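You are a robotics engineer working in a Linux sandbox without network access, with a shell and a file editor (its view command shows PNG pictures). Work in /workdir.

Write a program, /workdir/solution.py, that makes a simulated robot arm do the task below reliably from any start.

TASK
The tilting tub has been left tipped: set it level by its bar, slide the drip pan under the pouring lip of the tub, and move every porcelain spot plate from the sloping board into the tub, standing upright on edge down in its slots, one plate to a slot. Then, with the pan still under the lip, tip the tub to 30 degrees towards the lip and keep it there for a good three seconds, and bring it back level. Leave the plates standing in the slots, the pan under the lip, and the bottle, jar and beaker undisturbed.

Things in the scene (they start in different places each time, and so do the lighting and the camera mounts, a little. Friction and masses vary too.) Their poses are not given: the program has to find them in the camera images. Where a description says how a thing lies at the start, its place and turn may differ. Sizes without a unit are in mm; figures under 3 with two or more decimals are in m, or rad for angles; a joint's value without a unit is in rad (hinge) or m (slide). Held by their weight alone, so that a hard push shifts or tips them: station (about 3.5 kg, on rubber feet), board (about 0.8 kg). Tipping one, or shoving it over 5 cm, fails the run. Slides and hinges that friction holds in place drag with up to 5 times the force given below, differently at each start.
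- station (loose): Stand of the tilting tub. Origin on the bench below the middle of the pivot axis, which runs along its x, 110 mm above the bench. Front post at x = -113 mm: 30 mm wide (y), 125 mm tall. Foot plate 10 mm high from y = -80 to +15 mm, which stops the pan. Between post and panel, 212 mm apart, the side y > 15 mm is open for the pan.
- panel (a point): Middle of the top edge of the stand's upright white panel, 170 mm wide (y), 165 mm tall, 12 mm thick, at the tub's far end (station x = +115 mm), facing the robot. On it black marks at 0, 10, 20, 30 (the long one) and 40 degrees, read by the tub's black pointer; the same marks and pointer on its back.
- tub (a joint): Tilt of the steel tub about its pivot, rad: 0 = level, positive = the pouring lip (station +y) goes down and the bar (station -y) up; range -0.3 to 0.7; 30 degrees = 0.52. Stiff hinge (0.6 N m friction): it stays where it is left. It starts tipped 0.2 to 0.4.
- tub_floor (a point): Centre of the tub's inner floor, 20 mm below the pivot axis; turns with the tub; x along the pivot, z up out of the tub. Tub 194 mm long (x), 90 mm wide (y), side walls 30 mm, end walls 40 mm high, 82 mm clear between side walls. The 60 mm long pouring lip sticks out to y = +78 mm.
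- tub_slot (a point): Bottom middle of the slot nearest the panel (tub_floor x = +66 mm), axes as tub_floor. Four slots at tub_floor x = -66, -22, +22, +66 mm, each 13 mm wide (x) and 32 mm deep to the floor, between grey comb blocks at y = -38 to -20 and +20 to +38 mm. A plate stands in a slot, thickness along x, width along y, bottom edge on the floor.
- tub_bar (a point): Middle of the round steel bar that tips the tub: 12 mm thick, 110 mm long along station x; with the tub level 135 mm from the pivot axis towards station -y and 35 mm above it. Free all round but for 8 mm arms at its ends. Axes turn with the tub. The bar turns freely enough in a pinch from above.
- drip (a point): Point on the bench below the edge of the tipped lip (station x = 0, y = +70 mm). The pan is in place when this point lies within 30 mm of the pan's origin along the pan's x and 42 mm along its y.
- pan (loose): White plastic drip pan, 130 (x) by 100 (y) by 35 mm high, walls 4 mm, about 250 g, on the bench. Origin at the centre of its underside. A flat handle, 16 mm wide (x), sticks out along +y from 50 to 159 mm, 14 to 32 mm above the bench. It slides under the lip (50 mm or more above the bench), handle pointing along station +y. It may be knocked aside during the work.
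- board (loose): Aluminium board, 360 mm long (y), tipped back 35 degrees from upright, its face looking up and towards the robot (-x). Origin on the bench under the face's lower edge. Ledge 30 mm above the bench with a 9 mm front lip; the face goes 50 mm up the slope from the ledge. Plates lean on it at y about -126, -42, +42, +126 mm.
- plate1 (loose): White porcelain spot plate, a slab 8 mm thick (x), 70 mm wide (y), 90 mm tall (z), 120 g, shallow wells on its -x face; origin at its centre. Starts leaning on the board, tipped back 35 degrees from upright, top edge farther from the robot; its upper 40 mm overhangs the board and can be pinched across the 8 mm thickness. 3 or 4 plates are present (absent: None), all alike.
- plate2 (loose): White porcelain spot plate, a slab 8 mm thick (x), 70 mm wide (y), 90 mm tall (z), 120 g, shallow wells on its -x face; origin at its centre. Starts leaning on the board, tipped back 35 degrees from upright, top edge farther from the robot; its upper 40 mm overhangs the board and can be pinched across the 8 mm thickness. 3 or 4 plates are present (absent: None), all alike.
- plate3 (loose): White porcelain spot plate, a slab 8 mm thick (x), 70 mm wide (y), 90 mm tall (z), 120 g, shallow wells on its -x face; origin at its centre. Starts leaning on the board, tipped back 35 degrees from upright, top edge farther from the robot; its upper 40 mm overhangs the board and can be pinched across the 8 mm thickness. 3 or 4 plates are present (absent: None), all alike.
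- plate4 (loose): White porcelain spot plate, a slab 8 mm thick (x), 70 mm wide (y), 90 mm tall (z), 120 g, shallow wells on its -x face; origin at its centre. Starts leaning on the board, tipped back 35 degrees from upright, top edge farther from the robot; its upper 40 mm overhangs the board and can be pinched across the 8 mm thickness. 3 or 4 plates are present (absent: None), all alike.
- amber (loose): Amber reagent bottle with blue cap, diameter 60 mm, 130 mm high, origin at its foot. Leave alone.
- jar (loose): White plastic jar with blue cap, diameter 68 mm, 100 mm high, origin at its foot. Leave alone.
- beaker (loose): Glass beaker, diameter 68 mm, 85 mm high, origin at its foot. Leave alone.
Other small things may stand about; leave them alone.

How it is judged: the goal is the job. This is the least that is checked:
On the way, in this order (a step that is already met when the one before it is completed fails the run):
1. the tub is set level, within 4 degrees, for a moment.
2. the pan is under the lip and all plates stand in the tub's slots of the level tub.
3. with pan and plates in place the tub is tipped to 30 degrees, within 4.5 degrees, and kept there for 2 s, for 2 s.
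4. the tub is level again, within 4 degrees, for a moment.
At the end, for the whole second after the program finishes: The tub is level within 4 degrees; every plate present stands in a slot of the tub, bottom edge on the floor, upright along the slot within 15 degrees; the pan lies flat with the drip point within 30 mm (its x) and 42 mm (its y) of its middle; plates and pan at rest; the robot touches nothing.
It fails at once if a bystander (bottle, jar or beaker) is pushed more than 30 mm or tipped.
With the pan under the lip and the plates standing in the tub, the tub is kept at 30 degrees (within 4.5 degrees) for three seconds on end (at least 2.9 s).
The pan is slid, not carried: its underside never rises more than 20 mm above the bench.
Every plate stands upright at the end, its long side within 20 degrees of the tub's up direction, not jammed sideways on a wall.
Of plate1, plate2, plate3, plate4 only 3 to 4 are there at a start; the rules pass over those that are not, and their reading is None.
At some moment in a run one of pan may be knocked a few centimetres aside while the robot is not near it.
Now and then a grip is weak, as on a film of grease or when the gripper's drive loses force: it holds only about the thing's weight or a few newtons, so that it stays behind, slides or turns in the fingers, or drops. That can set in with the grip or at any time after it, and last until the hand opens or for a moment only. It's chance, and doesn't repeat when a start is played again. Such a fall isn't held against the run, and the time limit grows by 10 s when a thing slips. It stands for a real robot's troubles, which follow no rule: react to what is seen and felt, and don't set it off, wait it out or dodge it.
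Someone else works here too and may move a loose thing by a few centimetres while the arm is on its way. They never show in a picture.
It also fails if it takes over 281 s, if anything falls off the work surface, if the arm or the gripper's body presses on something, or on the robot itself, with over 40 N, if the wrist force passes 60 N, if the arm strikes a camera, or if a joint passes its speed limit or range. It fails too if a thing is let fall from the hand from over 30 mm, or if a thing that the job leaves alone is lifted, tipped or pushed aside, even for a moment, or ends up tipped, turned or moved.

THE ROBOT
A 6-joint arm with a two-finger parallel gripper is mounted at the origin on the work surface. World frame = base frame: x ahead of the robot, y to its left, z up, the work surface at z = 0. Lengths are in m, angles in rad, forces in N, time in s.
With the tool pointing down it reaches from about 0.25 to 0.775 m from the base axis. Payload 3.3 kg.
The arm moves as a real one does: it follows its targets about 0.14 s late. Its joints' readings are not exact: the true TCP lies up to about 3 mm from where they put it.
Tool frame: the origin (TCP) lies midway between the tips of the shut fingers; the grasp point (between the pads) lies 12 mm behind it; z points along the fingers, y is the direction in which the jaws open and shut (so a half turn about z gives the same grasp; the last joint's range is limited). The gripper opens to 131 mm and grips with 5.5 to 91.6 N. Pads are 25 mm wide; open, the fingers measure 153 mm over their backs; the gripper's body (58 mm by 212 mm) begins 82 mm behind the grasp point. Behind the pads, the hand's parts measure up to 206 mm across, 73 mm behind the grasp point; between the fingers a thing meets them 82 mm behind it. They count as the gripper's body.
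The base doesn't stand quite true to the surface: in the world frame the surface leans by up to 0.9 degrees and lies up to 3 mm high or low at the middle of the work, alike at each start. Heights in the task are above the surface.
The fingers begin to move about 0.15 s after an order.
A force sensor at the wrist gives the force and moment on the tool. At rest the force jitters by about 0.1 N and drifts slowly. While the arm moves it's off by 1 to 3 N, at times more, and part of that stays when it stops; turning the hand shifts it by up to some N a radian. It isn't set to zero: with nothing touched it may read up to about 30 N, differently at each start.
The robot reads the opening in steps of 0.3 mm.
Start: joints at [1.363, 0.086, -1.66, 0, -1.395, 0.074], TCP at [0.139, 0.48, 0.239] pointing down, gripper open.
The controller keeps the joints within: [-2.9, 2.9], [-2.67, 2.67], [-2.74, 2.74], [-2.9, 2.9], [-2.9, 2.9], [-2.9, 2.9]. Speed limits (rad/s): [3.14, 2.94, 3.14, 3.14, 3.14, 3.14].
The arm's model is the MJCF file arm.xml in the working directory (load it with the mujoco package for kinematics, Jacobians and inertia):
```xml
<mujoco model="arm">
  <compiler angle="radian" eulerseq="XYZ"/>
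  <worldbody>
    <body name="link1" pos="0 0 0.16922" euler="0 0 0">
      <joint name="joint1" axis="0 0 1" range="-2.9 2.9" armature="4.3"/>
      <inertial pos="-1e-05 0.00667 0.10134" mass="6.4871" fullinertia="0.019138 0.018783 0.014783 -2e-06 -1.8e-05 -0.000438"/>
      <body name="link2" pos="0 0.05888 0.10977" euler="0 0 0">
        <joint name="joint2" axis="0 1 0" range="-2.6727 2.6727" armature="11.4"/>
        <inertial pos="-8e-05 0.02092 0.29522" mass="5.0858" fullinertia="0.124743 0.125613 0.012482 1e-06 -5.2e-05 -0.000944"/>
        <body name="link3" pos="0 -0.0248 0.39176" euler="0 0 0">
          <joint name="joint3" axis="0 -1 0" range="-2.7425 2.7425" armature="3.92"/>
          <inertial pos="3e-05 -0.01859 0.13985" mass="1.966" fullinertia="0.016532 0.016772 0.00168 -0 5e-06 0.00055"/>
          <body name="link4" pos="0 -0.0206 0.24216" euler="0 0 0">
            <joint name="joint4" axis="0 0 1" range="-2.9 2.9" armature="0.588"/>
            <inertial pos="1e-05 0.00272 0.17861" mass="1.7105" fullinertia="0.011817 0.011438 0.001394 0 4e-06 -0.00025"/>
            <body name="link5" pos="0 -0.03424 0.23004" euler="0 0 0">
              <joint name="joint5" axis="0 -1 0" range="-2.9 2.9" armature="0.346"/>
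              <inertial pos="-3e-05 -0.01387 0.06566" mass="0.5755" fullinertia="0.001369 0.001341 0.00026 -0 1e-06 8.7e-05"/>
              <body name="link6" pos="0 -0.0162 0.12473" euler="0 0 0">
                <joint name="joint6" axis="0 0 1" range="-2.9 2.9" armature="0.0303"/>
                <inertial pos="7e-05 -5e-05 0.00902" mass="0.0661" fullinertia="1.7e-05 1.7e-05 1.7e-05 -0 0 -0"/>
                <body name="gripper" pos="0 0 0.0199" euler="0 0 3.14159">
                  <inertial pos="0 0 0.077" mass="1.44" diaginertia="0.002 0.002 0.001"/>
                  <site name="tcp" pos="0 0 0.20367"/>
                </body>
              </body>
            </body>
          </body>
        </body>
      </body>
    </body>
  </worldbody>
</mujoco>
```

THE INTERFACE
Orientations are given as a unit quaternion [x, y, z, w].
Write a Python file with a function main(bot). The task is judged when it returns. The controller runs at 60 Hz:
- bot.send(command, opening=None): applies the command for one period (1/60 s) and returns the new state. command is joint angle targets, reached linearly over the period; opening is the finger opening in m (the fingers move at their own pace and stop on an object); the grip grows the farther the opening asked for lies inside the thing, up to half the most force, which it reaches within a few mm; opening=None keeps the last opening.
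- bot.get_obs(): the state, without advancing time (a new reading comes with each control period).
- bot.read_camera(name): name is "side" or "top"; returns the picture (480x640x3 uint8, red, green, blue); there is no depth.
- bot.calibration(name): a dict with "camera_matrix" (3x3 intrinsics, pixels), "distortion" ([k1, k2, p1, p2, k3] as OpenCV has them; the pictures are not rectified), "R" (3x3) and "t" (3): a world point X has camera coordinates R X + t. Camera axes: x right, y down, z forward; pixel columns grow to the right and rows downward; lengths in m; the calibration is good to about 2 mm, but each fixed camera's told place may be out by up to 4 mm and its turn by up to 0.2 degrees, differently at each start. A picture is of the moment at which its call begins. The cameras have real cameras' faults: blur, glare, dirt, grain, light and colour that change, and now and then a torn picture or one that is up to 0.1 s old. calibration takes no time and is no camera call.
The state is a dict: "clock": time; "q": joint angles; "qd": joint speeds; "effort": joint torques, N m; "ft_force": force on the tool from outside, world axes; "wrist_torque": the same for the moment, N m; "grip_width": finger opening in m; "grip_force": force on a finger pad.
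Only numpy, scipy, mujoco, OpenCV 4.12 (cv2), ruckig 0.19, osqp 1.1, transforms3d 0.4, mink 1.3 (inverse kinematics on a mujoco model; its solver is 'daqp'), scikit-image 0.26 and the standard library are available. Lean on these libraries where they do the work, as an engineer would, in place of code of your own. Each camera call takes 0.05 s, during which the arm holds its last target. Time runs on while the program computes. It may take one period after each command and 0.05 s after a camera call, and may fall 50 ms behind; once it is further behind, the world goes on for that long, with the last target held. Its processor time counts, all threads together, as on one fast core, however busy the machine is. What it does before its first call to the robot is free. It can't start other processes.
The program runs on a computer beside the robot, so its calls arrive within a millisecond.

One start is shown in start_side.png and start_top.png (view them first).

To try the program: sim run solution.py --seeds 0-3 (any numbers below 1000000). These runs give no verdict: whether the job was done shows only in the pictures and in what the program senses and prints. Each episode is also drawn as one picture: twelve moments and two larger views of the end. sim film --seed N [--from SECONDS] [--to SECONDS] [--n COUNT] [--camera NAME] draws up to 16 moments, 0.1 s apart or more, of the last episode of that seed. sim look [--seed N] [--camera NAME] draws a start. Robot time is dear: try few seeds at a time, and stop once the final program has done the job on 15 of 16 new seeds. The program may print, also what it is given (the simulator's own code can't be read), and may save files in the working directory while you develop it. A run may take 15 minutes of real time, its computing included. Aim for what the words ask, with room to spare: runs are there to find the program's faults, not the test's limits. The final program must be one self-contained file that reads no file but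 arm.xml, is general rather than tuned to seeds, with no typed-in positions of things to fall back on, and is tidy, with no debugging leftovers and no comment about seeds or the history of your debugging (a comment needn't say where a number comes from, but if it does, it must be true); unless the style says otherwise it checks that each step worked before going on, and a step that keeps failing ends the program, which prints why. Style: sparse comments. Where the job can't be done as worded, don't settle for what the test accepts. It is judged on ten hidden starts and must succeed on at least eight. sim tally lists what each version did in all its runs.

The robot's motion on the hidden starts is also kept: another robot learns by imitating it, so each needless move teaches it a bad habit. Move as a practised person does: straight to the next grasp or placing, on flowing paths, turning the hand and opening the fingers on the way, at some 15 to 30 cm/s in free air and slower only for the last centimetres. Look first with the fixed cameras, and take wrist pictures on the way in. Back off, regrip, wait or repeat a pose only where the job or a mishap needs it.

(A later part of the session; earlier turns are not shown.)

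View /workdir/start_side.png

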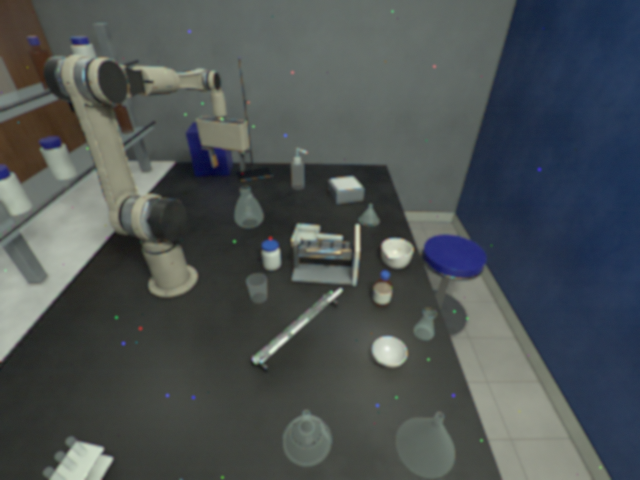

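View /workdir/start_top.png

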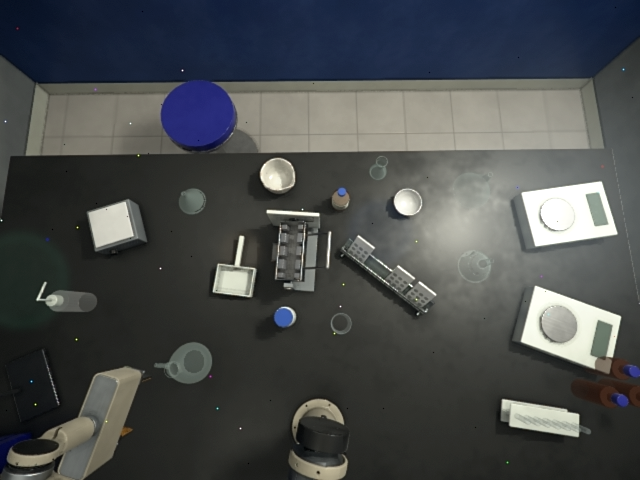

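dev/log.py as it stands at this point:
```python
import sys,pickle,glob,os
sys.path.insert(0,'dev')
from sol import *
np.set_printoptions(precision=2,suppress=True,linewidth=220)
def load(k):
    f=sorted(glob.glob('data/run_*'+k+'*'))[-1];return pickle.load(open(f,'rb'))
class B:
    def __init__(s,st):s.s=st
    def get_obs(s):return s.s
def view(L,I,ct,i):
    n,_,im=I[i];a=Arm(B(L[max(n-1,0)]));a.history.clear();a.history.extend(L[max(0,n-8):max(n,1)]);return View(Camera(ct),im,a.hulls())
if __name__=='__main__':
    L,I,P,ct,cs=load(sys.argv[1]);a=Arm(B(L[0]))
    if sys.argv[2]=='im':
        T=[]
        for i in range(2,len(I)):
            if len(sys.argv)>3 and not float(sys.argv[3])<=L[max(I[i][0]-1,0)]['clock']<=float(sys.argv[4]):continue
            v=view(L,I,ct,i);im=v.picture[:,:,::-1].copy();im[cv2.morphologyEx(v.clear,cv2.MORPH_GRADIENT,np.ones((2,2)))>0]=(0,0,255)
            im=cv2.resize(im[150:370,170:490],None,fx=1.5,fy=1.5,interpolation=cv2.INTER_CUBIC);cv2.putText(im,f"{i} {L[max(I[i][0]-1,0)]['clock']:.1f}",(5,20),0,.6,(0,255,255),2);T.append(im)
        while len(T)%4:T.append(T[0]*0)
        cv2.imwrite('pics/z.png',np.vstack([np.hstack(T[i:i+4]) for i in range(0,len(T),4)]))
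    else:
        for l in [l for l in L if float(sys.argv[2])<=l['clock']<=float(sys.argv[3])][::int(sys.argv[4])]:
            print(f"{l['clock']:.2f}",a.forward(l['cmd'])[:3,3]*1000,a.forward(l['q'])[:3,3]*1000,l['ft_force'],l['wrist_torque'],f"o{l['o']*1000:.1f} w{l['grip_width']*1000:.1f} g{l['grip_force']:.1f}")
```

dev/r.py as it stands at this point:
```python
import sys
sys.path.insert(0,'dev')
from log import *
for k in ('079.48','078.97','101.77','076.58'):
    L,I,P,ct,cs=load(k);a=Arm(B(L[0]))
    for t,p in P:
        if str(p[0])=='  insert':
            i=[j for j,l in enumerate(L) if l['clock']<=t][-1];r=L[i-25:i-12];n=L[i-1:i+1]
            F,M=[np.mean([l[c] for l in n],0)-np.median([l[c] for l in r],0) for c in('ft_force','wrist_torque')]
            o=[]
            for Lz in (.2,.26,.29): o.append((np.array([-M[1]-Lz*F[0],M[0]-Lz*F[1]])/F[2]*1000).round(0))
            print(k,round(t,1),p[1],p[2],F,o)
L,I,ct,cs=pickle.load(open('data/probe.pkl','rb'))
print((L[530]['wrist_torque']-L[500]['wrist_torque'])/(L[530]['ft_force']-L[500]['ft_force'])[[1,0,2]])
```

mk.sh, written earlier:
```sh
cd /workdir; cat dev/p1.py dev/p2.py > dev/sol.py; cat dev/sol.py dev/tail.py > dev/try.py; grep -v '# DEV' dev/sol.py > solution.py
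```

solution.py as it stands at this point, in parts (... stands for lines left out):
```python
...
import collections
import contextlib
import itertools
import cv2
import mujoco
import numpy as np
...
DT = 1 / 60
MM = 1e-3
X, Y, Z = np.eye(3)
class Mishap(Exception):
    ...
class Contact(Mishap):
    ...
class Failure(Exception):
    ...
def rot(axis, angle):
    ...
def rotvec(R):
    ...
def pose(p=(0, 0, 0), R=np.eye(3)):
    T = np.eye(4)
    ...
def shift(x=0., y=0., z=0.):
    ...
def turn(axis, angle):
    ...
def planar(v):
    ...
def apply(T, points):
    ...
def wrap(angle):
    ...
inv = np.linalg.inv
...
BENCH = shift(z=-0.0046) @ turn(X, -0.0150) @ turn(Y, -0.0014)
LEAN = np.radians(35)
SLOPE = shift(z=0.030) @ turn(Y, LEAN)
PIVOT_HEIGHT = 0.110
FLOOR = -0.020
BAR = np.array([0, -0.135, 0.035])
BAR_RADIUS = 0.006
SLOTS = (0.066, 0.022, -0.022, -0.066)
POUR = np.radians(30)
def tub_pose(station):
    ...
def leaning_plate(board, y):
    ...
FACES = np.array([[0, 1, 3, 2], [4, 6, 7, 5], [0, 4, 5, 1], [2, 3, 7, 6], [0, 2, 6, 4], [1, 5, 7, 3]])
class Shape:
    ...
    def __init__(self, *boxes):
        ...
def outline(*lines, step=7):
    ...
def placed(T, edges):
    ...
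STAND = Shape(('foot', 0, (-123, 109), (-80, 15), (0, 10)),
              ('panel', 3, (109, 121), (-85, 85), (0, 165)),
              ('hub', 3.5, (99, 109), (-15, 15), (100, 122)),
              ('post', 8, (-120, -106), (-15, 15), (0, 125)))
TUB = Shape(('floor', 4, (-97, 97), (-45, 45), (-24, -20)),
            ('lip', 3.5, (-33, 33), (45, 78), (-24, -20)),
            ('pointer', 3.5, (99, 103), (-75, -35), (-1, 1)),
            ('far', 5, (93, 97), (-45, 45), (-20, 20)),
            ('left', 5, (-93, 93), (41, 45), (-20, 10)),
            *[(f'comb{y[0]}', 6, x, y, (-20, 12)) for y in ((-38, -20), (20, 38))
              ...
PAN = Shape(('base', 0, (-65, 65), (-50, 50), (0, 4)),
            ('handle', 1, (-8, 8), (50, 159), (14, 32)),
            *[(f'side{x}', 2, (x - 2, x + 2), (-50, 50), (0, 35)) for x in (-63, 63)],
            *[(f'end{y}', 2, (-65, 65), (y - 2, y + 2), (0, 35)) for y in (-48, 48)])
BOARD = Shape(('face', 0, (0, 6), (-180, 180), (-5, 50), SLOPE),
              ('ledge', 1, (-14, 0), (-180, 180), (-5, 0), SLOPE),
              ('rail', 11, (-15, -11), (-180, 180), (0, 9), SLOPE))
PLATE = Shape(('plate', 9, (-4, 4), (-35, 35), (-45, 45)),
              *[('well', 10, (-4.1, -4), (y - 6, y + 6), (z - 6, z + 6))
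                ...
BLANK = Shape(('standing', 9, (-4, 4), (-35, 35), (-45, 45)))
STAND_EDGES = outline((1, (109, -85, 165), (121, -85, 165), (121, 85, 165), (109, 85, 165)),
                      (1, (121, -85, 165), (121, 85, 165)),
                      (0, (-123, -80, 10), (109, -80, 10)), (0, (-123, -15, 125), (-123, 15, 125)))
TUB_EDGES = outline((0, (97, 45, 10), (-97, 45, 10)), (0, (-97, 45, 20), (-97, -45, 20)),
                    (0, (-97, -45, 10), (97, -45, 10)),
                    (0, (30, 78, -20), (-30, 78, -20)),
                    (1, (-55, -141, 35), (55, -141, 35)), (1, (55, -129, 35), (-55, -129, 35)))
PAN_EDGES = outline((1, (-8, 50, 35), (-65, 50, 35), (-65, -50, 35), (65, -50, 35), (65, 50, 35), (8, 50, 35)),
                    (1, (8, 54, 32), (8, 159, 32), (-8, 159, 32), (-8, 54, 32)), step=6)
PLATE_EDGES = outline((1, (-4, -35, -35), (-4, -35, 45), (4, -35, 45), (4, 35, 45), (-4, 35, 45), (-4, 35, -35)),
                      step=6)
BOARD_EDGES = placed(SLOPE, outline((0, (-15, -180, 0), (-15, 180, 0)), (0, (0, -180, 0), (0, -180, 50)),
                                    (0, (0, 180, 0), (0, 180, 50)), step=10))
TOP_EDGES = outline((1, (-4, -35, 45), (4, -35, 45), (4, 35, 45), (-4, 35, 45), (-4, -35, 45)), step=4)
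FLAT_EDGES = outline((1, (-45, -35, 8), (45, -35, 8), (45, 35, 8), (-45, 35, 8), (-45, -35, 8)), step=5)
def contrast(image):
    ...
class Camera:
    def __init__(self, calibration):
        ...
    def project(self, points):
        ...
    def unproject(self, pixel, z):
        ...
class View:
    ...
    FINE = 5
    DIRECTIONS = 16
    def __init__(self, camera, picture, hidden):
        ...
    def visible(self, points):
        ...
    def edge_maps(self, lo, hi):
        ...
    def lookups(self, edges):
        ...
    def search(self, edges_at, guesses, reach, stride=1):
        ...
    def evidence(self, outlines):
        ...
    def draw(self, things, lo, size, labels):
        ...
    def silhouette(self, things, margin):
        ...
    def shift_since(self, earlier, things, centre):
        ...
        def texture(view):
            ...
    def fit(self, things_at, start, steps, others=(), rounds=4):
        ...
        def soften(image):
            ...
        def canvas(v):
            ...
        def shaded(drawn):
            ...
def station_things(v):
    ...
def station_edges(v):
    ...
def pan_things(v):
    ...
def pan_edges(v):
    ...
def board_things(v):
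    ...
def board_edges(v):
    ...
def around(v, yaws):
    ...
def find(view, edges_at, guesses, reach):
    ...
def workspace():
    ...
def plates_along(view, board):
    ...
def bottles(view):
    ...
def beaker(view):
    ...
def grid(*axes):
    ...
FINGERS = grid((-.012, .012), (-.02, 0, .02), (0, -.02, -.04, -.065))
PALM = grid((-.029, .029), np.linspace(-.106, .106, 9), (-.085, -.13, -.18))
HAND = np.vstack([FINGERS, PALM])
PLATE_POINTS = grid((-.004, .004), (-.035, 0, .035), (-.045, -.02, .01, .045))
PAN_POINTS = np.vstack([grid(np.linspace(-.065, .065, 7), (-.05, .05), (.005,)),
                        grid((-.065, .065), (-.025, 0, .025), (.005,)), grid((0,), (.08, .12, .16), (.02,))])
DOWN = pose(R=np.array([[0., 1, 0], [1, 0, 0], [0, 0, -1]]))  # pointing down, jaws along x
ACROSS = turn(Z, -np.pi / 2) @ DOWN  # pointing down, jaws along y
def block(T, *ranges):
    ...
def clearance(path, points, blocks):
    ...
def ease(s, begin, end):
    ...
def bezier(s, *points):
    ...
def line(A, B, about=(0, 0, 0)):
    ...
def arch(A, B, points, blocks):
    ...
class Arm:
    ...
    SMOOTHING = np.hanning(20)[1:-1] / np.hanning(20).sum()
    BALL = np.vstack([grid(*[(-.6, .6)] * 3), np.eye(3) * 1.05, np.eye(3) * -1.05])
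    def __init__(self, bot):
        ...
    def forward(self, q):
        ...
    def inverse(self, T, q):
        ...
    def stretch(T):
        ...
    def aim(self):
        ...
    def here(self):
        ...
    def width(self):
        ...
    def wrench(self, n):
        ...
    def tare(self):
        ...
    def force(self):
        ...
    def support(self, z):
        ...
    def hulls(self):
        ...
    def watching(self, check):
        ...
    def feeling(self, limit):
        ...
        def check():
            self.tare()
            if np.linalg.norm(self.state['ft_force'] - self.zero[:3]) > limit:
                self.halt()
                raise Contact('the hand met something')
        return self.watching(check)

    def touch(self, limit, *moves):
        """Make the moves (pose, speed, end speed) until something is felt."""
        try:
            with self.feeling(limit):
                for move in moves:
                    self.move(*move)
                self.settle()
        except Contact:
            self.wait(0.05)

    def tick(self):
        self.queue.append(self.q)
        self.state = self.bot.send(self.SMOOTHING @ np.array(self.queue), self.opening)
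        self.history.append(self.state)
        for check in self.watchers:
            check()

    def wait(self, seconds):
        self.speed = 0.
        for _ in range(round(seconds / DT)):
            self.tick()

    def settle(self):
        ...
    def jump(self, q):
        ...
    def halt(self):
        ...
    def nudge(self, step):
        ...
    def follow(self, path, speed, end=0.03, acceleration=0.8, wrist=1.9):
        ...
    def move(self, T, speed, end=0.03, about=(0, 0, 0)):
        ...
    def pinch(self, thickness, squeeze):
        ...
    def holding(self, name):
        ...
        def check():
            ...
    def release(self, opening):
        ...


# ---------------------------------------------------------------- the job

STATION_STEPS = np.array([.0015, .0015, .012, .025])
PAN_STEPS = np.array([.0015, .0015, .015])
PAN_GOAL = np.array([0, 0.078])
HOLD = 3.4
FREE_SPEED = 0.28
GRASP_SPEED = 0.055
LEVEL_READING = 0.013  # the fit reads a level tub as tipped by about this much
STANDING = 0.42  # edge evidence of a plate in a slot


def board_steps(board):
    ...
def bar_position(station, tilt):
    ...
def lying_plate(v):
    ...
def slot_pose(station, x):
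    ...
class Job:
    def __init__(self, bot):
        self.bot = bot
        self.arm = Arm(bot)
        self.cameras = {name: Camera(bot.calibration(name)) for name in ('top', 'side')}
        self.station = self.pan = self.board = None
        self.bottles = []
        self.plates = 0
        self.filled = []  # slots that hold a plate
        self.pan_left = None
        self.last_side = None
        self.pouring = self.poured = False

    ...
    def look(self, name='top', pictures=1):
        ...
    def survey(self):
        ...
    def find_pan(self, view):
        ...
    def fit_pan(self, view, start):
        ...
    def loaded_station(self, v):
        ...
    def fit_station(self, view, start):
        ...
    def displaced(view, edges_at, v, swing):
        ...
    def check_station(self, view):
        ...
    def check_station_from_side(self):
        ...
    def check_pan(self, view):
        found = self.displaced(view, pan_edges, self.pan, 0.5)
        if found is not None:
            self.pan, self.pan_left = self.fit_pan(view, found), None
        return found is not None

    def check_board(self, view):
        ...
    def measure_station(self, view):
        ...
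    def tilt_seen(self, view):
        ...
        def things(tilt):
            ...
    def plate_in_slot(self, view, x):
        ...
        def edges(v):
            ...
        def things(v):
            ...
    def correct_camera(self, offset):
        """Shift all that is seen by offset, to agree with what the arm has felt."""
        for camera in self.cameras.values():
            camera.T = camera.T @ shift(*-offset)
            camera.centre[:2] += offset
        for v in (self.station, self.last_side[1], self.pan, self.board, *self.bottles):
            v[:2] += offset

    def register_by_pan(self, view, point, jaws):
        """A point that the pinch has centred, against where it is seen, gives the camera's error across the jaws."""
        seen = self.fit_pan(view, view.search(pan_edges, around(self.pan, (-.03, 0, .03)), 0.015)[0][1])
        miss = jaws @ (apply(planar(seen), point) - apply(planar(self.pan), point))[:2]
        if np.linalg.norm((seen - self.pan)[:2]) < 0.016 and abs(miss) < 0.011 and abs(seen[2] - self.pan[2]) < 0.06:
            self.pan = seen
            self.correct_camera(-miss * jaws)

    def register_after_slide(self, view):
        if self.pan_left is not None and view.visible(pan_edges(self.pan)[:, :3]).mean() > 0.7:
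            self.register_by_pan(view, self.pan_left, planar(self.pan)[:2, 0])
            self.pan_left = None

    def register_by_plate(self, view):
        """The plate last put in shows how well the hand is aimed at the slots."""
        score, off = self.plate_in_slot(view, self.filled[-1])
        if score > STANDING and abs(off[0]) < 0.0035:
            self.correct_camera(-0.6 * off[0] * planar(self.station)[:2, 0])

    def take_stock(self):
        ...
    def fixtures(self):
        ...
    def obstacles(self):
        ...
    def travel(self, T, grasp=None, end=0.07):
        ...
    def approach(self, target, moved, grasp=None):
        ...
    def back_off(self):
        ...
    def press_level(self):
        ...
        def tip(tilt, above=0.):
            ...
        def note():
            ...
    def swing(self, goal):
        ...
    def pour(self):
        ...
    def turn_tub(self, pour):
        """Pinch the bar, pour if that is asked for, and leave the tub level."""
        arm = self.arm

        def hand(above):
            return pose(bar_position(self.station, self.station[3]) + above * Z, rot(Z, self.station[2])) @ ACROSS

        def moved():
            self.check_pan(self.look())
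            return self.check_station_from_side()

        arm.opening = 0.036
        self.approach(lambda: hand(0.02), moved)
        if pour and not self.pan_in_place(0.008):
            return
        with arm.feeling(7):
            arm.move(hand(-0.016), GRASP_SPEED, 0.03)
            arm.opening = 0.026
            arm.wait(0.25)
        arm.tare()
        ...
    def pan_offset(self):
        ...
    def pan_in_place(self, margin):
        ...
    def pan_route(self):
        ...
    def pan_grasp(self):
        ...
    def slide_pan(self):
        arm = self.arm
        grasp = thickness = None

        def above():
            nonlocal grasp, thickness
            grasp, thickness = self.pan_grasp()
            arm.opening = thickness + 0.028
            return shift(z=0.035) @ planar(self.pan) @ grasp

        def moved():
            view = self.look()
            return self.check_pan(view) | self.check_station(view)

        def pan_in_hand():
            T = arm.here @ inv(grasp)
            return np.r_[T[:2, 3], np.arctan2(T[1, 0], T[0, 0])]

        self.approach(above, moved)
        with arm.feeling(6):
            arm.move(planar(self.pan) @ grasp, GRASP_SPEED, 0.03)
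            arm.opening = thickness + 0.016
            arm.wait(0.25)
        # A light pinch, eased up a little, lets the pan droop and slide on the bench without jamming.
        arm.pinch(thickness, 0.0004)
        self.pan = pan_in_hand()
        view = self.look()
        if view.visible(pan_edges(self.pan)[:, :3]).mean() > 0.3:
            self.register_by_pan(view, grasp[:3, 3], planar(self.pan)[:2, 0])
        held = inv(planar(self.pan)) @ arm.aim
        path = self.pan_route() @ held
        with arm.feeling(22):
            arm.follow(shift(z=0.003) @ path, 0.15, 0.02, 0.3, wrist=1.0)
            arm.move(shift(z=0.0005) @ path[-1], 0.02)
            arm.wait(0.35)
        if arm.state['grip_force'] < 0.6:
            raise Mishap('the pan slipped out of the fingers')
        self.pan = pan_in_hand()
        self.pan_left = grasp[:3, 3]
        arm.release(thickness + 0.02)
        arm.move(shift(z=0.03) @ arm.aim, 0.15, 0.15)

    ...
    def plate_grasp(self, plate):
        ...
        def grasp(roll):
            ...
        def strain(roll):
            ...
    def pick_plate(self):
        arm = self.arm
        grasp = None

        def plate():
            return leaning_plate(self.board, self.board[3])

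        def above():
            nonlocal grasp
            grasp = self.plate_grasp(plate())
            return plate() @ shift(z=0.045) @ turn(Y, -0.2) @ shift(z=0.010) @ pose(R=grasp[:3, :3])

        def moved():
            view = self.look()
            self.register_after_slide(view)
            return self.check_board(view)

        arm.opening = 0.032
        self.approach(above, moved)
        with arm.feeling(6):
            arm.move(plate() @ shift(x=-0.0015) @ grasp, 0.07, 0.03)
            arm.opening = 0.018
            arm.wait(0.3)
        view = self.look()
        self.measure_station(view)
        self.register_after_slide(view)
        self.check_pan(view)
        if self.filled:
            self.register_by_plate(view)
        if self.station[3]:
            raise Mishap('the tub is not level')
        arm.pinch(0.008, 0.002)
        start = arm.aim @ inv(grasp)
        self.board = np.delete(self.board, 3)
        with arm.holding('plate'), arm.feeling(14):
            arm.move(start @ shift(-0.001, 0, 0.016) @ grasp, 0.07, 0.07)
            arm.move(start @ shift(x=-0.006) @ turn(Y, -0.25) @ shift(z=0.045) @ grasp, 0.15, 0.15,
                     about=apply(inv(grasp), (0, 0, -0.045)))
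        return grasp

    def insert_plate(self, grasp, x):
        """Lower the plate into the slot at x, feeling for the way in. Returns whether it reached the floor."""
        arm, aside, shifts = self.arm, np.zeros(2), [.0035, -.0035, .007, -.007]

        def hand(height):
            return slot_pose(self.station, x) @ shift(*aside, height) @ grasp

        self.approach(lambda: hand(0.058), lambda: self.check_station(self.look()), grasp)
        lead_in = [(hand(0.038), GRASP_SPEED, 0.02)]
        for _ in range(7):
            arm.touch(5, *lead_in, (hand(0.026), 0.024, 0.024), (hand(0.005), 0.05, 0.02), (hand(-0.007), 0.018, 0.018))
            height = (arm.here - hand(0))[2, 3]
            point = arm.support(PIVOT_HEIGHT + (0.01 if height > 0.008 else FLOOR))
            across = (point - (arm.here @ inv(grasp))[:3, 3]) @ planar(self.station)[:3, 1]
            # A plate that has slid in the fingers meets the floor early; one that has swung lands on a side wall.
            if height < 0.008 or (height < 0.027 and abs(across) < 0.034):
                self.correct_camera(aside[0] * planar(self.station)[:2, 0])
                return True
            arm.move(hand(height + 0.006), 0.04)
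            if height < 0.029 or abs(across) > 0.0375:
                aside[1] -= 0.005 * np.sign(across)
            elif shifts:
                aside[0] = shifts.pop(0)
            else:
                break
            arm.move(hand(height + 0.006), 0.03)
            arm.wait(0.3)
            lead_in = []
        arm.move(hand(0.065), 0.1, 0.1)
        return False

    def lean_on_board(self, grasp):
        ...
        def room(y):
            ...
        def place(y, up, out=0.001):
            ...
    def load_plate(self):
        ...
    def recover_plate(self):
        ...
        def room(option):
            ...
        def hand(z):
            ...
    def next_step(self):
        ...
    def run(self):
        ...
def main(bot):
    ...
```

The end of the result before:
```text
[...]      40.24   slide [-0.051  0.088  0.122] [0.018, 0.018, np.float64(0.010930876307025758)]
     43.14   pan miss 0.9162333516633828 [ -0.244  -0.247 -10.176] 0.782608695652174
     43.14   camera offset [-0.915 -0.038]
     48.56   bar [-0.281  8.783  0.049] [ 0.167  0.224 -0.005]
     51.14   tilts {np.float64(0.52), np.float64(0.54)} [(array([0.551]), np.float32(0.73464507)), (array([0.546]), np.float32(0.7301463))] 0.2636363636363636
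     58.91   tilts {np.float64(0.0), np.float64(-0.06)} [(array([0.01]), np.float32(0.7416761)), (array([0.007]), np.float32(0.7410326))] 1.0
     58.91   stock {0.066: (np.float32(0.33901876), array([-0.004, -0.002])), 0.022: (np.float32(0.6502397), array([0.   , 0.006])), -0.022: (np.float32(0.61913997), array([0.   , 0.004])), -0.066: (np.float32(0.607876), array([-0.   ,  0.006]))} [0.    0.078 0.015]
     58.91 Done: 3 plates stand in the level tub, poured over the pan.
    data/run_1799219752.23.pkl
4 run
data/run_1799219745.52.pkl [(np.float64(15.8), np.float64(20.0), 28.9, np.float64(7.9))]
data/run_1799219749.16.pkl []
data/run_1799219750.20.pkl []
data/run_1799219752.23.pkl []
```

```bash
cd /workdir; cat > dev/r.py <<'E'
import sys
sys.path.insert(0,'dev')
from log import *
np.set_printoptions(precision=1,linewidth=250)
for k in sys.argv[1:]:
    L,I,P,ct,cs=load(k);a=Arm(B(L[0]))
    for t,p in P:
        if str(p[0])=='  insert':
            i=[j for j,l in enumerate(L) if l['clock']<=t][-1];r=L[i-130:i+1]
            z=np.array([a.forward(l['q'])[2,3] for l in r])*1000-150;F=np.array([l['ft_force'] for l in r]);F=np.array([np.convolve(f,np.ones(6)/6)[:len(f)] for f in F.T]).T
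            g=np.arange(50,-8,-3);j=[np.flatnonzero(z<=h)[0] if (z<=h).any() else -1 for h in g]
            print(k,f'{t:.0f}',' '.join(f'{F[x,2]-F[j[2],2]:5.1f}' for x in j if x>=0),'| x',np.abs(F[j[2]:-8,0]-F[j[2],0]).max().round(1))
print('         ',' '.join(f'{h:5d}' for h in g))
E
python dev/r.py 745.52 750.20 749.16 752.23 079.48 078.97 076.58; python dev/log.py 745.52 15.4 20.3 8
```

```text
745.52 20   0.5   0.3   0.0  -0.5  -0.8  -0.2   0.0   0.1   0.2   0.0   0.3   0.3   0.2  -0.0  -0.3  -0.1   0.2   0.1   4.3 | x 1.3
745.52 28   0.4   0.4   0.0  -0.4  -0.6  -0.3  -0.0   0.1   0.0   0.2   0.4   0.2   0.1  -0.1  -0.3  -0.1  -0.1   0.1 | x 0.5
745.52 37   0.1   0.1   0.0  -0.2  -0.3  -0.3  -0.2   0.0   0.1   0.1  -0.0  -0.1  -0.2  -0.2  -0.2  -0.3  -0.2   0.0 | x 0.4
750.20 20  -0.0   0.0   0.0  -0.3  -0.6  -0.3  -0.0   0.0   0.0   0.0  -0.1  -0.2  -0.1  -0.1  -0.3  -0.1  -0.1   1.7 | x 0.5
750.20 28   0.0   0.1   0.0  -0.2  -0.6  -0.5  -0.5  -0.4  -0.1  -0.2  -0.2  -0.1  -0.3  -0.6  -0.4  -0.3  -0.4  -0.2 | x 0.8
750.20 36   0.6   0.4   0.0  -0.2   0.1  -0.0   0.3   0.3   0.2   0.1   0.1   0.1  -0.1   0.0   0.2   0.2   0.2   0.3 | x 0.7
749.16 20   0.1   0.2   0.0  -0.2  -0.1   0.1   0.0   0.2   0.3   0.2  -0.1  -0.0   0.0   0.2  -0.0   0.1   0.2 | x 0.5
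749.16 28   0.7   0.5   0.0  -0.2   0.1   0.5   0.6   1.0   0.7   0.7   0.8   0.6   0.6   0.7   0.9   0.3   0.4 | x 0.4
749.16 36   0.1   0.1   0.0   0.1   0.2  -0.0   0.1   0.0   0.1   0.1   0.0  -0.1  -0.1  -0.3  -0.2  -0.4   0.1 | x 0.4
752.23 19   0.0   0.0   0.0   0.0   0.0   0.0   0.0   0.0   0.0 | x 2.2
752.23 20  -0.0  -0.1   0.0  -0.3  -0.0 | x 3.6
752.23 22   0.0   0.0   0.0   0.0   0.0  -5.1  -5.1  -5.1  -5.2  -5.2  -5.1  -5.0  -5.3  -5.8  -5.5  -5.3 | x 3.2
752.23 30   0.1   0.1   0.0  -0.1  -0.1  -0.0   0.2   0.4   0.5   0.3   0.3   0.0  -0.0  -0.2  -0.5  -0.0   0.0 | x 0.3
752.23 40   0.5   0.3   0.0  -0.1  -0.2   0.3   0.3   0.2   0.1   0.3   0.2   0.4   0.3   0.1   0.1  -0.0 | x 0.3
079.48 19   0.0   0.0   0.0   0.0   0.0   0.0   0.0   0.0   0.0   0.0   0.0   0.0   0.0   0.0   0.0   0.0   0.0   0.0   0.0   0.0 | x 3.8
079.48 20   0.5   0.2   0.0   0.1  -0.2 | x 3.3
079.48 22   0.0   0.0   0.0   0.0   0.0  -7.2  -7.5  -7.4  -7.3  -7.3  -7.4  -7.5  -7.4  -7.5  -7.5 | x 2.8
079.48 30  -0.2  -0.1   0.0  -0.1  -0.4  -0.4   0.0  -0.0   0.1   0.5   0.4   0.2  -0.0  -0.5  -0.8  -1.0  -0.2   0.5 | x 0.5
079.48 39   0.2   0.3   0.0  -0.0  -0.2  -0.5  -0.2   0.2   0.4   0.7   0.4   0.1   0.2   0.2   0.1  -0.2   0.1   0.1 | x 0.4
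079.48 48  -0.4  -0.2   0.0  -0.1  -0.4  -0.2  -0.1   0.1   0.4  -0.0  -0.2  -0.0  -0.0  -0.1  -0.2  -0.7  -0.3  -0.2 | x 0.7
078.97 20   0.0   0.0   0.0  -0.4  -0.6  -0.3  -0.2   0.0   0.1   0.3   0.1  -0.2  -0.4  -0.6  -0.7  -0.5  -0.5   2.1 | x 0.5
078.97 28   0.3   0.2   0.0  -0.1  -0.2   0.2   0.5   0.7   0.9   0.8   0.7   0.6   0.6   0.4   0.4  -0.1   0.3   0.4 | x 0.3
078.97 37   0.2   0.3   0.0  -0.3  -0.5  -0.4   0.2   0.2   0.6   0.4   0.2   0.3   0.5   0.1  -0.3  -0.6  -0.2   2.1 | x 0.4
078.97 46   0.2   0.2   0.0  -0.2  -0.3  -0.6  -0.2  -0.2  -0.1   0.2   0.3   0.1  -0.1  -0.3  -0.4  -0.2  -0.3   1.8 | x 0.4
076.58 20  -0.0  -0.1   0.0  -0.0  -0.0  -0.0  -0.0   0.4   0.4   0.4   0.2   0.1   0.2   0.2   0.1   0.0   0.1 | x 0.6
076.58 28   0.4   0.2   0.0  -0.1  -0.3  -0.4  -0.1  -0.0   0.0   0.1   0.2   0.0  -0.4  -0.7  -1.0  -0.6  -0.1 | x 0.3
076.58 37   0.2   0.1   0.0  -0.3  -0.3  -0.2  -0.2   0.0   0.0   0.1   0.2   0.0  -0.1  -0.0  -0.2  -0.5  -0.2 | x 0.7
             50    47    44    41    38    35    32    29    26    23    20    17    14    11     8     5     2    -1    -4    -7
15.41 [ 536.38 -120.62   82.3 ] [ 536.33 -120.68   82.1 ] [-4.7  -1.11 -1.22] [-0.41 -0.65  0.04] o8.0 w15.3 g0.4
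15.54 [ 536.38 -120.62   82.3 ] [ 536.44 -120.7    82.16] [-4.61 -1.08 -1.14] [-0.4  -0.63  0.02] o6.0 w10.2 g0.3
15.68 [ 536.42 -120.63   82.2 ] [ 536.41 -120.58   82.19] [-5.25 -0.59 -2.67] [-0.39 -0.71 -0.  ] o6.0 w7.9 g45.8
15.81 [ 537.55 -121.17   84.24] [ 536.42 -120.56   82.25] [-5.6  -0.46 -3.12] [-0.39 -0.71  0.  ] o6.0 w7.9 g30.5
15.94 [ 541.38 -122.99   91.35] [ 537.64 -121.06   85.45] [-5.59 -0.47 -3.44] [-0.39 -0.7  -0.01] o6.0 w7.9 g28.9
16.07 [ 543.96 -124.12  102.59] [ 541.72 -122.64   91.22] [-3.91 -1.54 -3.83] [-0.47 -0.91 -0.02] o6.0 w7.9 g28.9
16.21 [ 543.87 -124.01  121.03] [ 544.28 -124.83   98.52] [-5.01 -0.85 -4.49] [-0.45 -0.8   0.  ] o6.0 w7.9 g28.9
16.34 [ 543.33 -122.73  144.85] [ 542.98 -125.89  117.94] [-5.84 -0.26 -4.44] [-0.32 -0.5  -0.01] o6.0 w7.9 g28.9
16.48 [ 542.51 -115.98  177.04] [ 541.37 -123.63  147.22] [-8.24 -0.41 -1.52] [-0.23 -0.19  0.  ] o6.0 w7.9 g28.9
16.61 [540.45 -99.96 210.15] [ 541.44 -117.47  174.83] [-4.52 -3.29 -3.81] [-0.31 -0.34  0.  ] o6.0 w7.9 g28.9
16.74 [537.24 -75.11 237.33] [ 540.37 -103.15  204.99] [-5.3  -1.96 -4.45] [-0.32 -0.32  0.01] o6.0 w7.9 g28.9
16.88 [533.17 -43.74 256.56] [539.61 -78.65 234.69] [-4.88 -0.18 -1.96] [-0.27 -0.36 -0.02] o6.0 w7.9 g28.9
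17.01 [528.57  -8.6  267.41] [534.28 -46.89 255.06] [-4.12 -1.28 -2.23] [-0.17 -0.21 -0.04] o6.0 w7.9 g28.9
17.14 [523.78  28.06 269.8 ] [529.72 -11.97 266.66] [-5.41 -0.48 -2.45] [-0.1  -0.11 -0.04] o6.0 w7.9 g28.9
17.27 [519.08  63.98 262.8 ] [524.93  24.58 269.77] [-5.41 -1.4  -1.77] [-0.03 -0.01 -0.06] o6.0 w7.9 g28.9
17.41 [515.1   94.15 244.71] [520.2   60.28 263.43] [-5.75 -0.84 -1.6 ] [ 0.04  0.1  -0.06] o6.0 w7.9 g28.9
17.54 [513.02 109.06 222.13] [515.8   90.   246.64] [-6.46  1.6  -2.2 ] [ 0.14  0.19 -0.06] o6.0 w7.9 g28.9
17.73 [512.57 111.84 209.32] [512.51 108.07 221.79] [-5.41  0.49 -3.69] [ 0.09  0.23 -0.06] o6.0 w7.9 g28.9
17.86 [512.56 111.98 204.57] [513.39 110.14 212.75] [-5.47 -0.63 -3.19] [ 0.03  0.17 -0.07] o6.0 w7.9 g28.9
17.99 [512.56 111.98 197.54] [513.32 110.98 205.94] [-5.32 -0.48 -3.1 ] [ 0.02  0.18 -0.06] o6.0 w7.9 g28.9
18.12 [512.56 111.98 190.51] [513.01 111.48 198.46] [-5.16 -0.51 -2.68] [ 0.03  0.16 -0.05] o6.0 w7.9 g28.9
18.26 [512.55 111.98 185.83] [512.56 111.74 191.06] [-5.54 -0.91 -3.92] [ 0.03  0.18 -0.07] o6.0 w7.9 g28.9
18.39 [512.55 111.98 182.6 ] [512.42 111.87 186.07] [-5.65 -1.02 -3.25] [ 0.02  0.19 -0.06] o6.0 w7.9 g28.9
18.52 [512.55 111.98 179.4 ] [512.62 111.99 182.85] [-5.59 -0.8  -3.01] [ 0.02  0.17 -0.07] o6.0 w7.9 g28.9
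18.66 [512.55 111.98 175.69] [512.64 112.04 179.64] [-5.84 -0.43 -3.01] [ 0.02  0.18 -0.06] o6.0 w7.9 g28.9
18.79 [512.56 111.98 169.7 ] [512.7 112.1 175.7] [-5.84 -0.73 -2.88] [ 0.03  0.18 -0.07] o6.0 w7.9 g28.9
18.93 [512.56 111.98 162.98] [512.64 112.17 169.82] [-5.53 -0.4  -2.73] [ 0.03  0.17 -0.06] o6.0 w7.9 g28.9
19.06 [512.55 111.98 156.67] [512.46 112.23 162.99] [-5.49 -0.6  -3.16] [ 0.    0.14 -0.05] o6.0 w7.9 g28.9
19.19 [512.55 111.98 153.06] [512.43 112.27 156.91] [-5.14 -0.61 -3.08] [-0.    0.05 -0.04] o6.0 w7.9 g28.9
19.32 [512.55 111.98 150.65] [512.44 112.33 153.2 ] [-4.9  -1.04 -2.65] [-0.    0.06 -0.05] o6.0 w7.9 g28.9
19.46 [512.55 111.98 148.25] [512.47 112.39 150.81] [-5.7  -0.33 -3.1 ] [ 0.01  0.14 -0.06] o6.0 w7.9 g28.9
19.59 [512.55 111.98 145.85] [512.48 112.44 148.42] [-5.42 -0.65 -2.87] [ 0.01  0.13 -0.05] o6.0 w7.9 g28.9
19.73 [512.55 111.97 143.68] [512.58 112.51 146.34] [-6.71 -0.58  1.21] [ 0.06  0.43 -0.06] o6.0 w7.9 g28.9
19.86 [512.54 111.97 143.01] [512.58 112.55 144.3 ] [-6.24 -0.48  1.21] [ 0.05  0.33 -0.07] o6.0 w7.9 g28.9
19.99 [512.54 111.97 143.  ] [512.56 112.56 143.3 ] [-5.8  -0.47  1.34] [ 0.04  0.25 -0.06] o6.0 w7.9 g28.9
20.18 [512.54 111.97 143.  ] [512.58 112.56 143.23] [-5.84 -0.5   1.79] [ 0.01  0.28 -0.07] o20.0 w7.9 g45.8
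```

```bash
cd /workdir; cat > dev/ed.py <<'E'
class Ed:
    def __init__(s,f):s.f=f;s.s=open(f).read()
    def rep(s,a,b):
        assert a in s.s,a
        s.s=s.s.replace(a,b)
    def between(s,a,b,new):
        i=s.s.index(a);j=s.s.index(b,i);s.s=s.s[:i]+new+s.s[j:]
    def save(s):open(s.f,'w').write(s.s)
E
python - <<'E'
import sys;sys.path.insert(0,'dev')
from ed import Ed
e=Ed('dev/p2.py');rep=e.rep
e.between("    def touch(","    def tick",'''    def touch(self, limit, *moves):
        """Make the moves (pose, speed, end speed) until something is felt, even a soft push from below."""
        def soft():
            force = (self.wrench(5) - self.zero)[:3]
            if force[2] > max(1.9, 1.2 * np.linalg.norm(force[:2])):
                self.halt()
                raise Contact('the hand met something')

        try:
            with self.feeling(limit), self.watching(soft):
                for move in moves:
                    self.move(*move)
                self.settle()
        except Contact:
            self.wait(0.05)

''')
e.between("    def register_by_pan","    def register_by_plate",'''    def register_by_pan(self, grasp, bias=0.):
        """The pinch centres the pan; where it is then seen gives the camera's error across the jaws."""
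        T = self.arm.here @ inv(grasp)
        self.pan = np.r_[T[:2, 3], np.arctan2(T[1, 0], T[0, 0])]
        view = self.look()
        seen, match = view.fit(pan_things, view.search(pan_edges, [self.pan], 0.02)[0][1], PAN_STEPS,
                               self.loaded_station(self.station))
        miss = T[:3, 0] @ (apply(planar(seen), grasp[:3, 3]) - apply(T, grasp[:3, 3])) - bias
        print('  pan miss', miss * 1000, (seen - self.pan) * 1000, view.visible(pan_edges(self.pan)[:, :3]).mean(), match)  # DEV
        shown = view.visible(pan_edges(self.pan)[:, :3]).mean()
        if shown > 0.3 and match > 0.6 and abs(miss) < 0.011 and abs(seen[2] - self.pan[2]) < 0.06:
            self.pan = seen
            self.correct_camera(-miss * T[:2, 0])

''')
e.between("        def pan_in_hand","        self.approach(above, moved)","")
e.between("        self.pan = pan_in_hand()\n        view","        held =","        self.register_by_pan(grasp)\n")
rep("""        self.pan = pan_in_hand()
        self.pan_left = grasp[:3, 3]
""","""        self.register_by_pan(grasp, PAN_BIAS)
""")
rep("        self.pan_left = None\n","")
rep("self.pan, self.pan_left = self.fit_pan(view, found), None","self.pan = self.fit_pan(view, found)")
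rep("""        def moved():
            view = self.look()
            self.register_after_slide(view)
            return self.check_board(view)

        arm.opening = 0.032
        self.approach(above, moved)
""","""        arm.opening = 0.032
        self.approach(above, lambda: self.check_board(self.look()))
""")
rep("        self.register_after_slide(view)\n","")
rep("HOLD = 3.4","PAN_BIAS = 0.0009  # the pan registers this far out along station x, compared with a plate in a slot\nHOLD = 3.4")
rep("[.0035, -.0035, .007, -.007]","[-.0035, .0035, -.007, .007]")
e.save()
E
sh dev/mk.sh
cat > dev/t3.py <<'E'

import random
_send=Rec.send
def send(s,q,o=None):
    if not hasattr(s,'a'):
        s.a=Arm(s.b);s.n=0;s.left=0;s.was=False;s.done=False;s.y=random.uniform(*YR);s.k=random.choice((1,2,3))
    st=s.b.get_obs();hold=o is not None and abs(o-.006)<1e-6 and st['grip_force']>20
    p=s.a.forward(st['q'])[:3,3]
    if hold and not s.was and p[1]<-.08:s.n+=1
    s.was=hold
    if hold and s.n==s.k and not s.done and p[2]>.14 and p[1]>s.y: s.done=True;s.left=TICKS;print('INJECT',p)
    if s.left>0:s.left-=1;o=.0095
    return _send(s,q,o)
Rec.send=send
E
(cat dev/try.py dev/t3.py; echo "YR=(-.35,-.1);TICKS=25") > dev/try3.py;  sim run dev/try3.py --seeds 8-11 | grep -v "  press\|  station\|  plate \|camera offset\|  tilts\|  slide\|  bar "
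```

```text
seed 8: ran (53.42 s, 0.92 s of it while the program computed)
  peaks (forces smoothed over 0.04 s; joint_speed as a share of its limit): {'wrist_N': 19.55, 'joint_speed': 0.6}; upsets: ['station was moved 16 mm at 6.2 s', 'pan knocked at 27.4 s']
  printed:
      0.00 [0.554 0.101 0.085 0.369] [0.469 0.353 4.514] [ 0.483 -0.297 -0.722  0.126  0.044 -0.038 -0.127] [array([ 0.779, -0.125]), array([0.349, 0.121])]
      7.38 the station has been moved [0.563 0.115 0.085 0.   ] 0.75202835
      9.13   pan miss 6.621026278427231 [-1.459 -5.444 -8.681] 0.4956521739130435 0.6920041
     12.02   pan miss 1.6084251084219037 [  0.226   3.646 -17.013] 0.782608695652174 0.744756
     20.75   insert [0. 0.] -1.3484598073655596 -4.467895410161389 [-3.288  1.79  20.307]
     24.02   standing 0.50941324 [0.448 5.462]
     26.05 INJECT [ 0.54  -0.14   0.232]
     26.70 loading plate 2: the plate slipped out of the fingers
     30.35 the pan has been moved [0.58  0.239 0.041] [ 0.027  0.116 -0.043]
     30.35   stock {0.066: (np.float32(0.26804024), array([-0.006, -0.004])), 0.022: (np.float32(0.12875898), array([ 0.001, -0.008])), -0.022: (np.float32(0.13703604), array([-0.   , -0.005])), -0.066: (np.float32(0.73285186), array([0.   , 0.004]))} [ 0.027  0.116 -0.043]
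     30.35   board [ 0.482 -0.29  -0.722 -0.039 -0.127]
     33.45   standing 0.55678993 [0.291 4.168]
     38.72   insert [0. 0.] -1.8321766324890243 -4.485551784296098 [-2.729  1.666 19.036]
     42.47   standing 0.40115467 [0.708 4.214]
     48.05   insert [0. 0.] -1.868018867724558 -4.668402712005542 [-2.533  1.517 17.553]
     51.62   stock {0.066: (np.float32(0.27086455), array([-0.003, -0.004])), 0.022: (np.float32(0.670689), array([-0.   ,  0.004])), -0.022: (np.float32(0.7178109), array([0.   , 0.003])), -0.066: (np.float32(0.7243561), array([0.   , 0.003]))} [ 0.027  0.116 -0.041]
     51.62   board [ 0.482 -0.29  -0.722]
     51.62   lying 0.72399926 [0.591 0.028 1.5  ]
     51.62   lying [ 0.591  0.029 -1.689] 0.5 0.0 [array([ 0.35 , -0.078])]
     51.62 Stopped: there is no room to take hold of the fallen plate.
    data/run_1799219862.09.pkl
seed 9: ran (123.68 s, 1.73 s of it while the program computed)
  peaks (forces smoothed over 0.04 s; joint_speed as a share of its limit): {'wrist_N': 33.4, 'joint_speed': 0.56}; upsets: ['station was moved 22 mm at 10.8 s', 'pan knocked at 49.9 s']
  printed:
      0.00 [0.565 0.135 0.079 0.349] [0.532 0.332 4.904] [ 0.442 -0.258 -0.756  0.13   0.041 -0.039 -0.127] [array([ 0.806, -0.075])]
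      8.83   pan miss -1.887709741687107 [-0.439  2.515 -5.78 ] 0.5826086956521739 0.8473215
     11.18   pan miss 7.099070327119719 [  7.108  -9.273 -14.897] 0.782608695652174 0.5930072
     15.07 the station has been moved [0.546 0.123 0.079 0.   ] 0.7458297
     15.07 the pan has been moved [0.569 0.204 0.075] [ 0.029  0.078 -0.003]
     18.71   insert [0. 0.] 34.640859923579846 0.7988924679101488 [-3.057  0.956 22.081]
     19.94   insert [-3.5  0. ] 34.35295611105663 2.319410469709598 [-3.1   -0.679 23.343]
     21.24   insert [3.5 0. ] 34.547337084280535 -1.1414448131467534 [-3.245  0.694 31.933]
     23.51   insert [-7.  0.] 2.7174037080943956 -0.8242699379593121 [-2.508 -0.558 20.107]
     26.69   standing 0.25849217 [1.562 0.728]
     31.52   insert [0. 0.] -1.080732532903167 -17.19387409094124 [-2.499  1.533 18.44 ]
     34.92   standing 0.17242925 [2.663 1.831]
     37.21 INJECT [ 0.49  -0.129  0.278]
     37.86 loading plate 3: the plate slipped out of the fingers
     41.58   stock {0.066: (np.float32(0.19722417), array([0.014, 0.006])), 0.022: (np.float32(0.10038148), array([ 0.002, -0.007])), -0.022: (np.float32(0.20860112), array([0.002, 0.001])), -0.066: (np.float32(0.3065392), array([0.001, 0.   ]))} [ 0.029  0.078 -0.003]
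     41.58   board [ 0.436 -0.261 -0.761 -0.128]
     47.00   pan miss 1.6684030126396407 [ -0.415  -1.911 -19.352] 0.782608695652174 0.76016366
     48.25   pan miss -0.7337151071934697 [ -1.48   -1.923 -15.724] 0.782608695652174 0.7447791
     49.87 loading plate 1: the hand met something
     53.58 the pan has been moved [0.51  0.188 0.099] [-0.023  0.067  0.019]
     53.58   stock {0.066: (np.float32(0.13487211), array([0.011, 0.012])), 0.022: (np.float32(0.12726285), array([0.001, 0.001])), -0.022: (np.float32(0.2683066), array([ 0.002, -0.007])), -0.066: (np.float32(0.30547017), array([-0.   , -0.008]))} [-0.023  0.067  0.019]
     53.58   board [ 0.435 -0.261 -0.761 -0.127]
     60.35 sliding the pan: the hand met something
     64.03   stock {0.066: (np.float32(0.24407473), array([0.013, 0.005])), 0.022: (np.float32(0.1279533), array([-0.   , -0.004])), -0.022: (np.float32(0.1941912), array([ 0.002, -0.003])), -0.066: (np.float32(0.26495364), array([-0.002, -0.006]))} [-0.022  0.067  0.025]
     64.03   board [ 0.435 -0.262 -0.762 -0.127]
     69.33   pan miss 0.6434301025153603 [ -1.709  -0.41  -20.734] 0.782608695652174 0.62022483
     70.53   pan miss -1.0282838407753785 [ -1.774  -1.07  -15.162] 0.782608695652174 0.72462606
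     72.13 loading plate 1: the hand met something
     75.87   stock {0.066: (np.float32(0.16731495), array([0.012, 0.011])), 0.022: (np.float32(0.13379398), array([-0.   , -0.004])), -0.022: (np.float32(0.24632068), array([ 0.002, -0.01 ])), -0.066: (np.float32(0.30287835), array([ 0.   , -0.007]))} [0.    0.078 0.008]
     75.87   board [ 0.436 -0.261 -0.762 -0.127]
     88.17   insert [0. 0.] 53.67981220770871 103.53739002564532 [-5.112 -0.558  1.16 ]
     89.27   insert [ 0. -5.] 58.17483549112185 69.30097374647687 [-2.187 -1.27   1.615]
     91.75   insert [  0. -10.] 30.85849293704368 3.855533137525293 [-1.047  0.099 27.716]
     92.73   insert [ -3.5 -10. ] 36.90513714089924 37.16966400435515 [ 1.428 -0.14   2.852]
     93.48   insert [  3.5 -10. ] 44.85694770717238 36.35275093664974 [-5.025 -0.445  3.724]
     94.38   insert [ -7. -10.] 53.12673020838032 -71.01722230558873 [6.886 0.371 0.092]
     96.50   insert [-7. -5.] 31.32804348510701 13.893926258764496 [-2.432 -2.563 22.558]
    101.32   seated -5.551115123125783e-17 [-0.948 -1.25  -0.539]
    101.32 loading plate 1: it would not go into its slot
    104.13   stock {0.066: (np.float32(0.21416703), array([0.014, 0.012])), 0.022: (np.float32(0.07952561), array([-0.001, -0.006])), -0.022: (np.float32(0.20860751), array([ 0.002, -0.009])), -0.066: (np.float32(0.22340515), array([ 0.013, -0.008]))} [-0.001  0.078  0.014]
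    104.13   board [ 0.434 -0.261 -0.766  0.001]
    110.50   insert [0. 0.] 51.77547731130591 -29.5346748332032 [-4.623  0.088  1.493]
    112.43   insert [-3.5  0. ] 31.07894110817583 20.762311011071247 [-3.037 -1.995 19.112]
    113.18   insert [3.5 0. ] 32.86165063122365 3.2653467493838844 [-5.001 -2.162  4.2  ]
    114.10   insert [-7.  0.] 37.52467680111177 3.203523755108529 [6.737 0.017 0.414]
    115.10   insert [7. 0.] 43.718890626370495 3.8982556917955433 [-4.471  0.04   2.859]
    119.07   seated -5.551115123125783e-17 [-0.943 -1.126 -0.705]
    119.07 loading plate 1: it would not go into its slot
    121.88   stock {0.066: (np.float32(0.21910922), array([0.014, 0.011])), 0.022: (np.float32(0.08094306), array([ 0.002, -0.007])), -0.022: (np.float32(0.21411917), array([ 0.002, -0.009])), -0.066: (np.float32(0.24281827), array([ 0.013, -0.008]))} [-0.001  0.078  0.015]
    121.88   board [ 0.435 -0.259 -0.768 -0.003]
    121.88 Stopped: loading plate 1 keeps failing.
    data/run_1799219923.14.pkl
seed 10: ran (51.97 s, 0.95 s of it while the program computed)
  peaks (forces smoothed over 0.04 s; joint_speed as a share of its limit): {'wrist_N': 16.5, 'joint_speed': 0.55}
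  printed:
      0.00 [ 0.593  0.132 -0.105  0.304] [0.473 0.374 4.748] [ 0.451 -0.255 -0.596  0.123  0.038 -0.04  -0.124] [array([ 0.793, -0.043]), array([0.324, 0.148])]
      8.75   pan miss -1.4268037406694112 [ 0.605  1.74  -2.534] 0.5826086956521739 0.81718487
     11.38   pan miss 3.00193885515424 [  2.184   1.585 -16.579] 0.782608695652174 0.7802857
     16.55 INJECT [ 0.546 -0.174  0.143]
     17.20 loading plate 1: the plate slipped out of the fingers
     20.62   stock {0.066: (np.float32(0.42317572), array([ 0.016, -0.011])), 0.022: (np.float32(0.18395531), array([-0.003, -0.009])), -0.022: (np.float32(0.17378931), array([-0.001, -0.009])), -0.066: (np.float32(0.20013206), array([ 0.004, -0.011]))} [ 0.002  0.08  -0.012]
     20.62   board [ 0.447 -0.257 -0.592  0.04  -0.038 -0.122]
     28.72   insert [0. 0.] -1.8056928450743137 -10.531060718373412 [-2.242  1.19  18.263]
     32.15   standing 0.5357943 [-0.209  1.868]
     37.28   insert [0. 0.] -1.6245662426035146 -12.595461358252466 [-2.284  1.163 16.815]
     41.02   standing 0.5158473 [-1.697  2.818]
     46.57   insert [0. 0.] -2.7198512103266124 -4.106137013032984 [-0.485  0.101  2.431]
     50.20   stock {0.066: (np.float32(0.39957026), array([ 0.015, -0.009])), 0.022: (np.float32(0.41188174), array([-0.002,  0.003])), -0.022: (np.float32(0.43752375), array([-0.001,  0.003])), -0.066: (np.float32(0.46016926), array([0.001, 0.004]))} [ 0.002  0.079 -0.011]
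     50.20   board [ 0.448 -0.257 -0.592]
     50.20   lying 0.803977 [ 0.465 -0.056  2.34 ]
     50.20   lying [ 0.466 -0.055 -0.802] 0.5 0.0 [array([ 0.384, -0.062])]
     50.20 Stopped: there is no room to take hold of the fallen plate.
    data/run_1799219862.52.pkl
seed 11: ran (42.17 s, 1.0 s of it while the program computed)
  peaks (forces smoothed over 0.04 s; joint_speed as a share of its limit): {'wrist_N': 21.47, 'joint_speed': 0.46}; upsets: ['pan knocked at 30.2 s']
  printed:
      0.00 [ 0.505  0.062 -0.139  0.23 ] [0.421 0.379 4.859] [ 0.47  -0.283 -0.647  0.127 -0.046 -0.128] [array([0.347, 0.159])]
      8.88   pan miss 0.29764249812606847 [-0.552  0.288 -5.777] 0.6173913043478261 0.8103813
     11.53   pan miss -1.7715357354955799 [ -2.854   6.908 -25.04 ] 0.782608695652174 0.7281274
     16.58 INJECT [ 0.574 -0.204  0.143]
     17.23 loading plate 1: the plate slipped out of the fingers
     20.43   stock {0.066: (np.float32(0.24550684), array([ 0.016, -0.011])), 0.022: (np.float32(0.1430614), array([0.013, 0.017])), -0.022: (np.float32(0.10007773), array([ 0.001, -0.011])), -0.066: (np.float32(0.06603087), array([ 0.002, -0.009]))} [-0.004  0.085 -0.019]
     20.43   board [ 0.471 -0.283 -0.645 -0.045 -0.127]
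     28.45   insert [0. 0.] -0.8531810692023745 -6.422744892219667 [-3.085  2.181 22.523]
     31.98 the pan has been moved [ 0.501  0.178 -0.108] [-0.021  0.114  0.032]
     31.98   standing 0.56922567 [-1.907  3.614]
     37.15   insert [0. 0.] -0.5365828869184908 -7.025293960800526 [-2.97   2.151 21.328]
     40.33   stock {0.066: (np.float32(0.2063158), array([ 0.015, -0.012])), 0.022: (np.float32(0.11219703), array([-0.002,  0.001])), -0.022: (np.float32(0.43080026), array([0.001, 0.005])), -0.066: (np.float32(0.58317477), array([-0.002,  0.004]))} [-0.022  0.114  0.031]
     40.33   board [ 0.472 -0.284 -0.645]
     40.33   lying 0.6826591 [ 0.444 -0.184  1.26 ]
     40.33   lying [ 0.445 -0.185 -1.872] 0.5 0.0 [array([ 0.391, -0.139])]
     40.33 Stopped: there is no room to take hold of the fallen plate.
    data/run_1799219852.17.pkl
seed 8 drawn, picture: /workdir/pics/film_47_8.png
seed 9 drawn, picture: /workdir/pics/film_47_9.png
seed 10 drawn, picture: /workdir/pics/film_47_10.png
seed 11 drawn, picture: /workdir/pics/film_47_11.png
4 run
```

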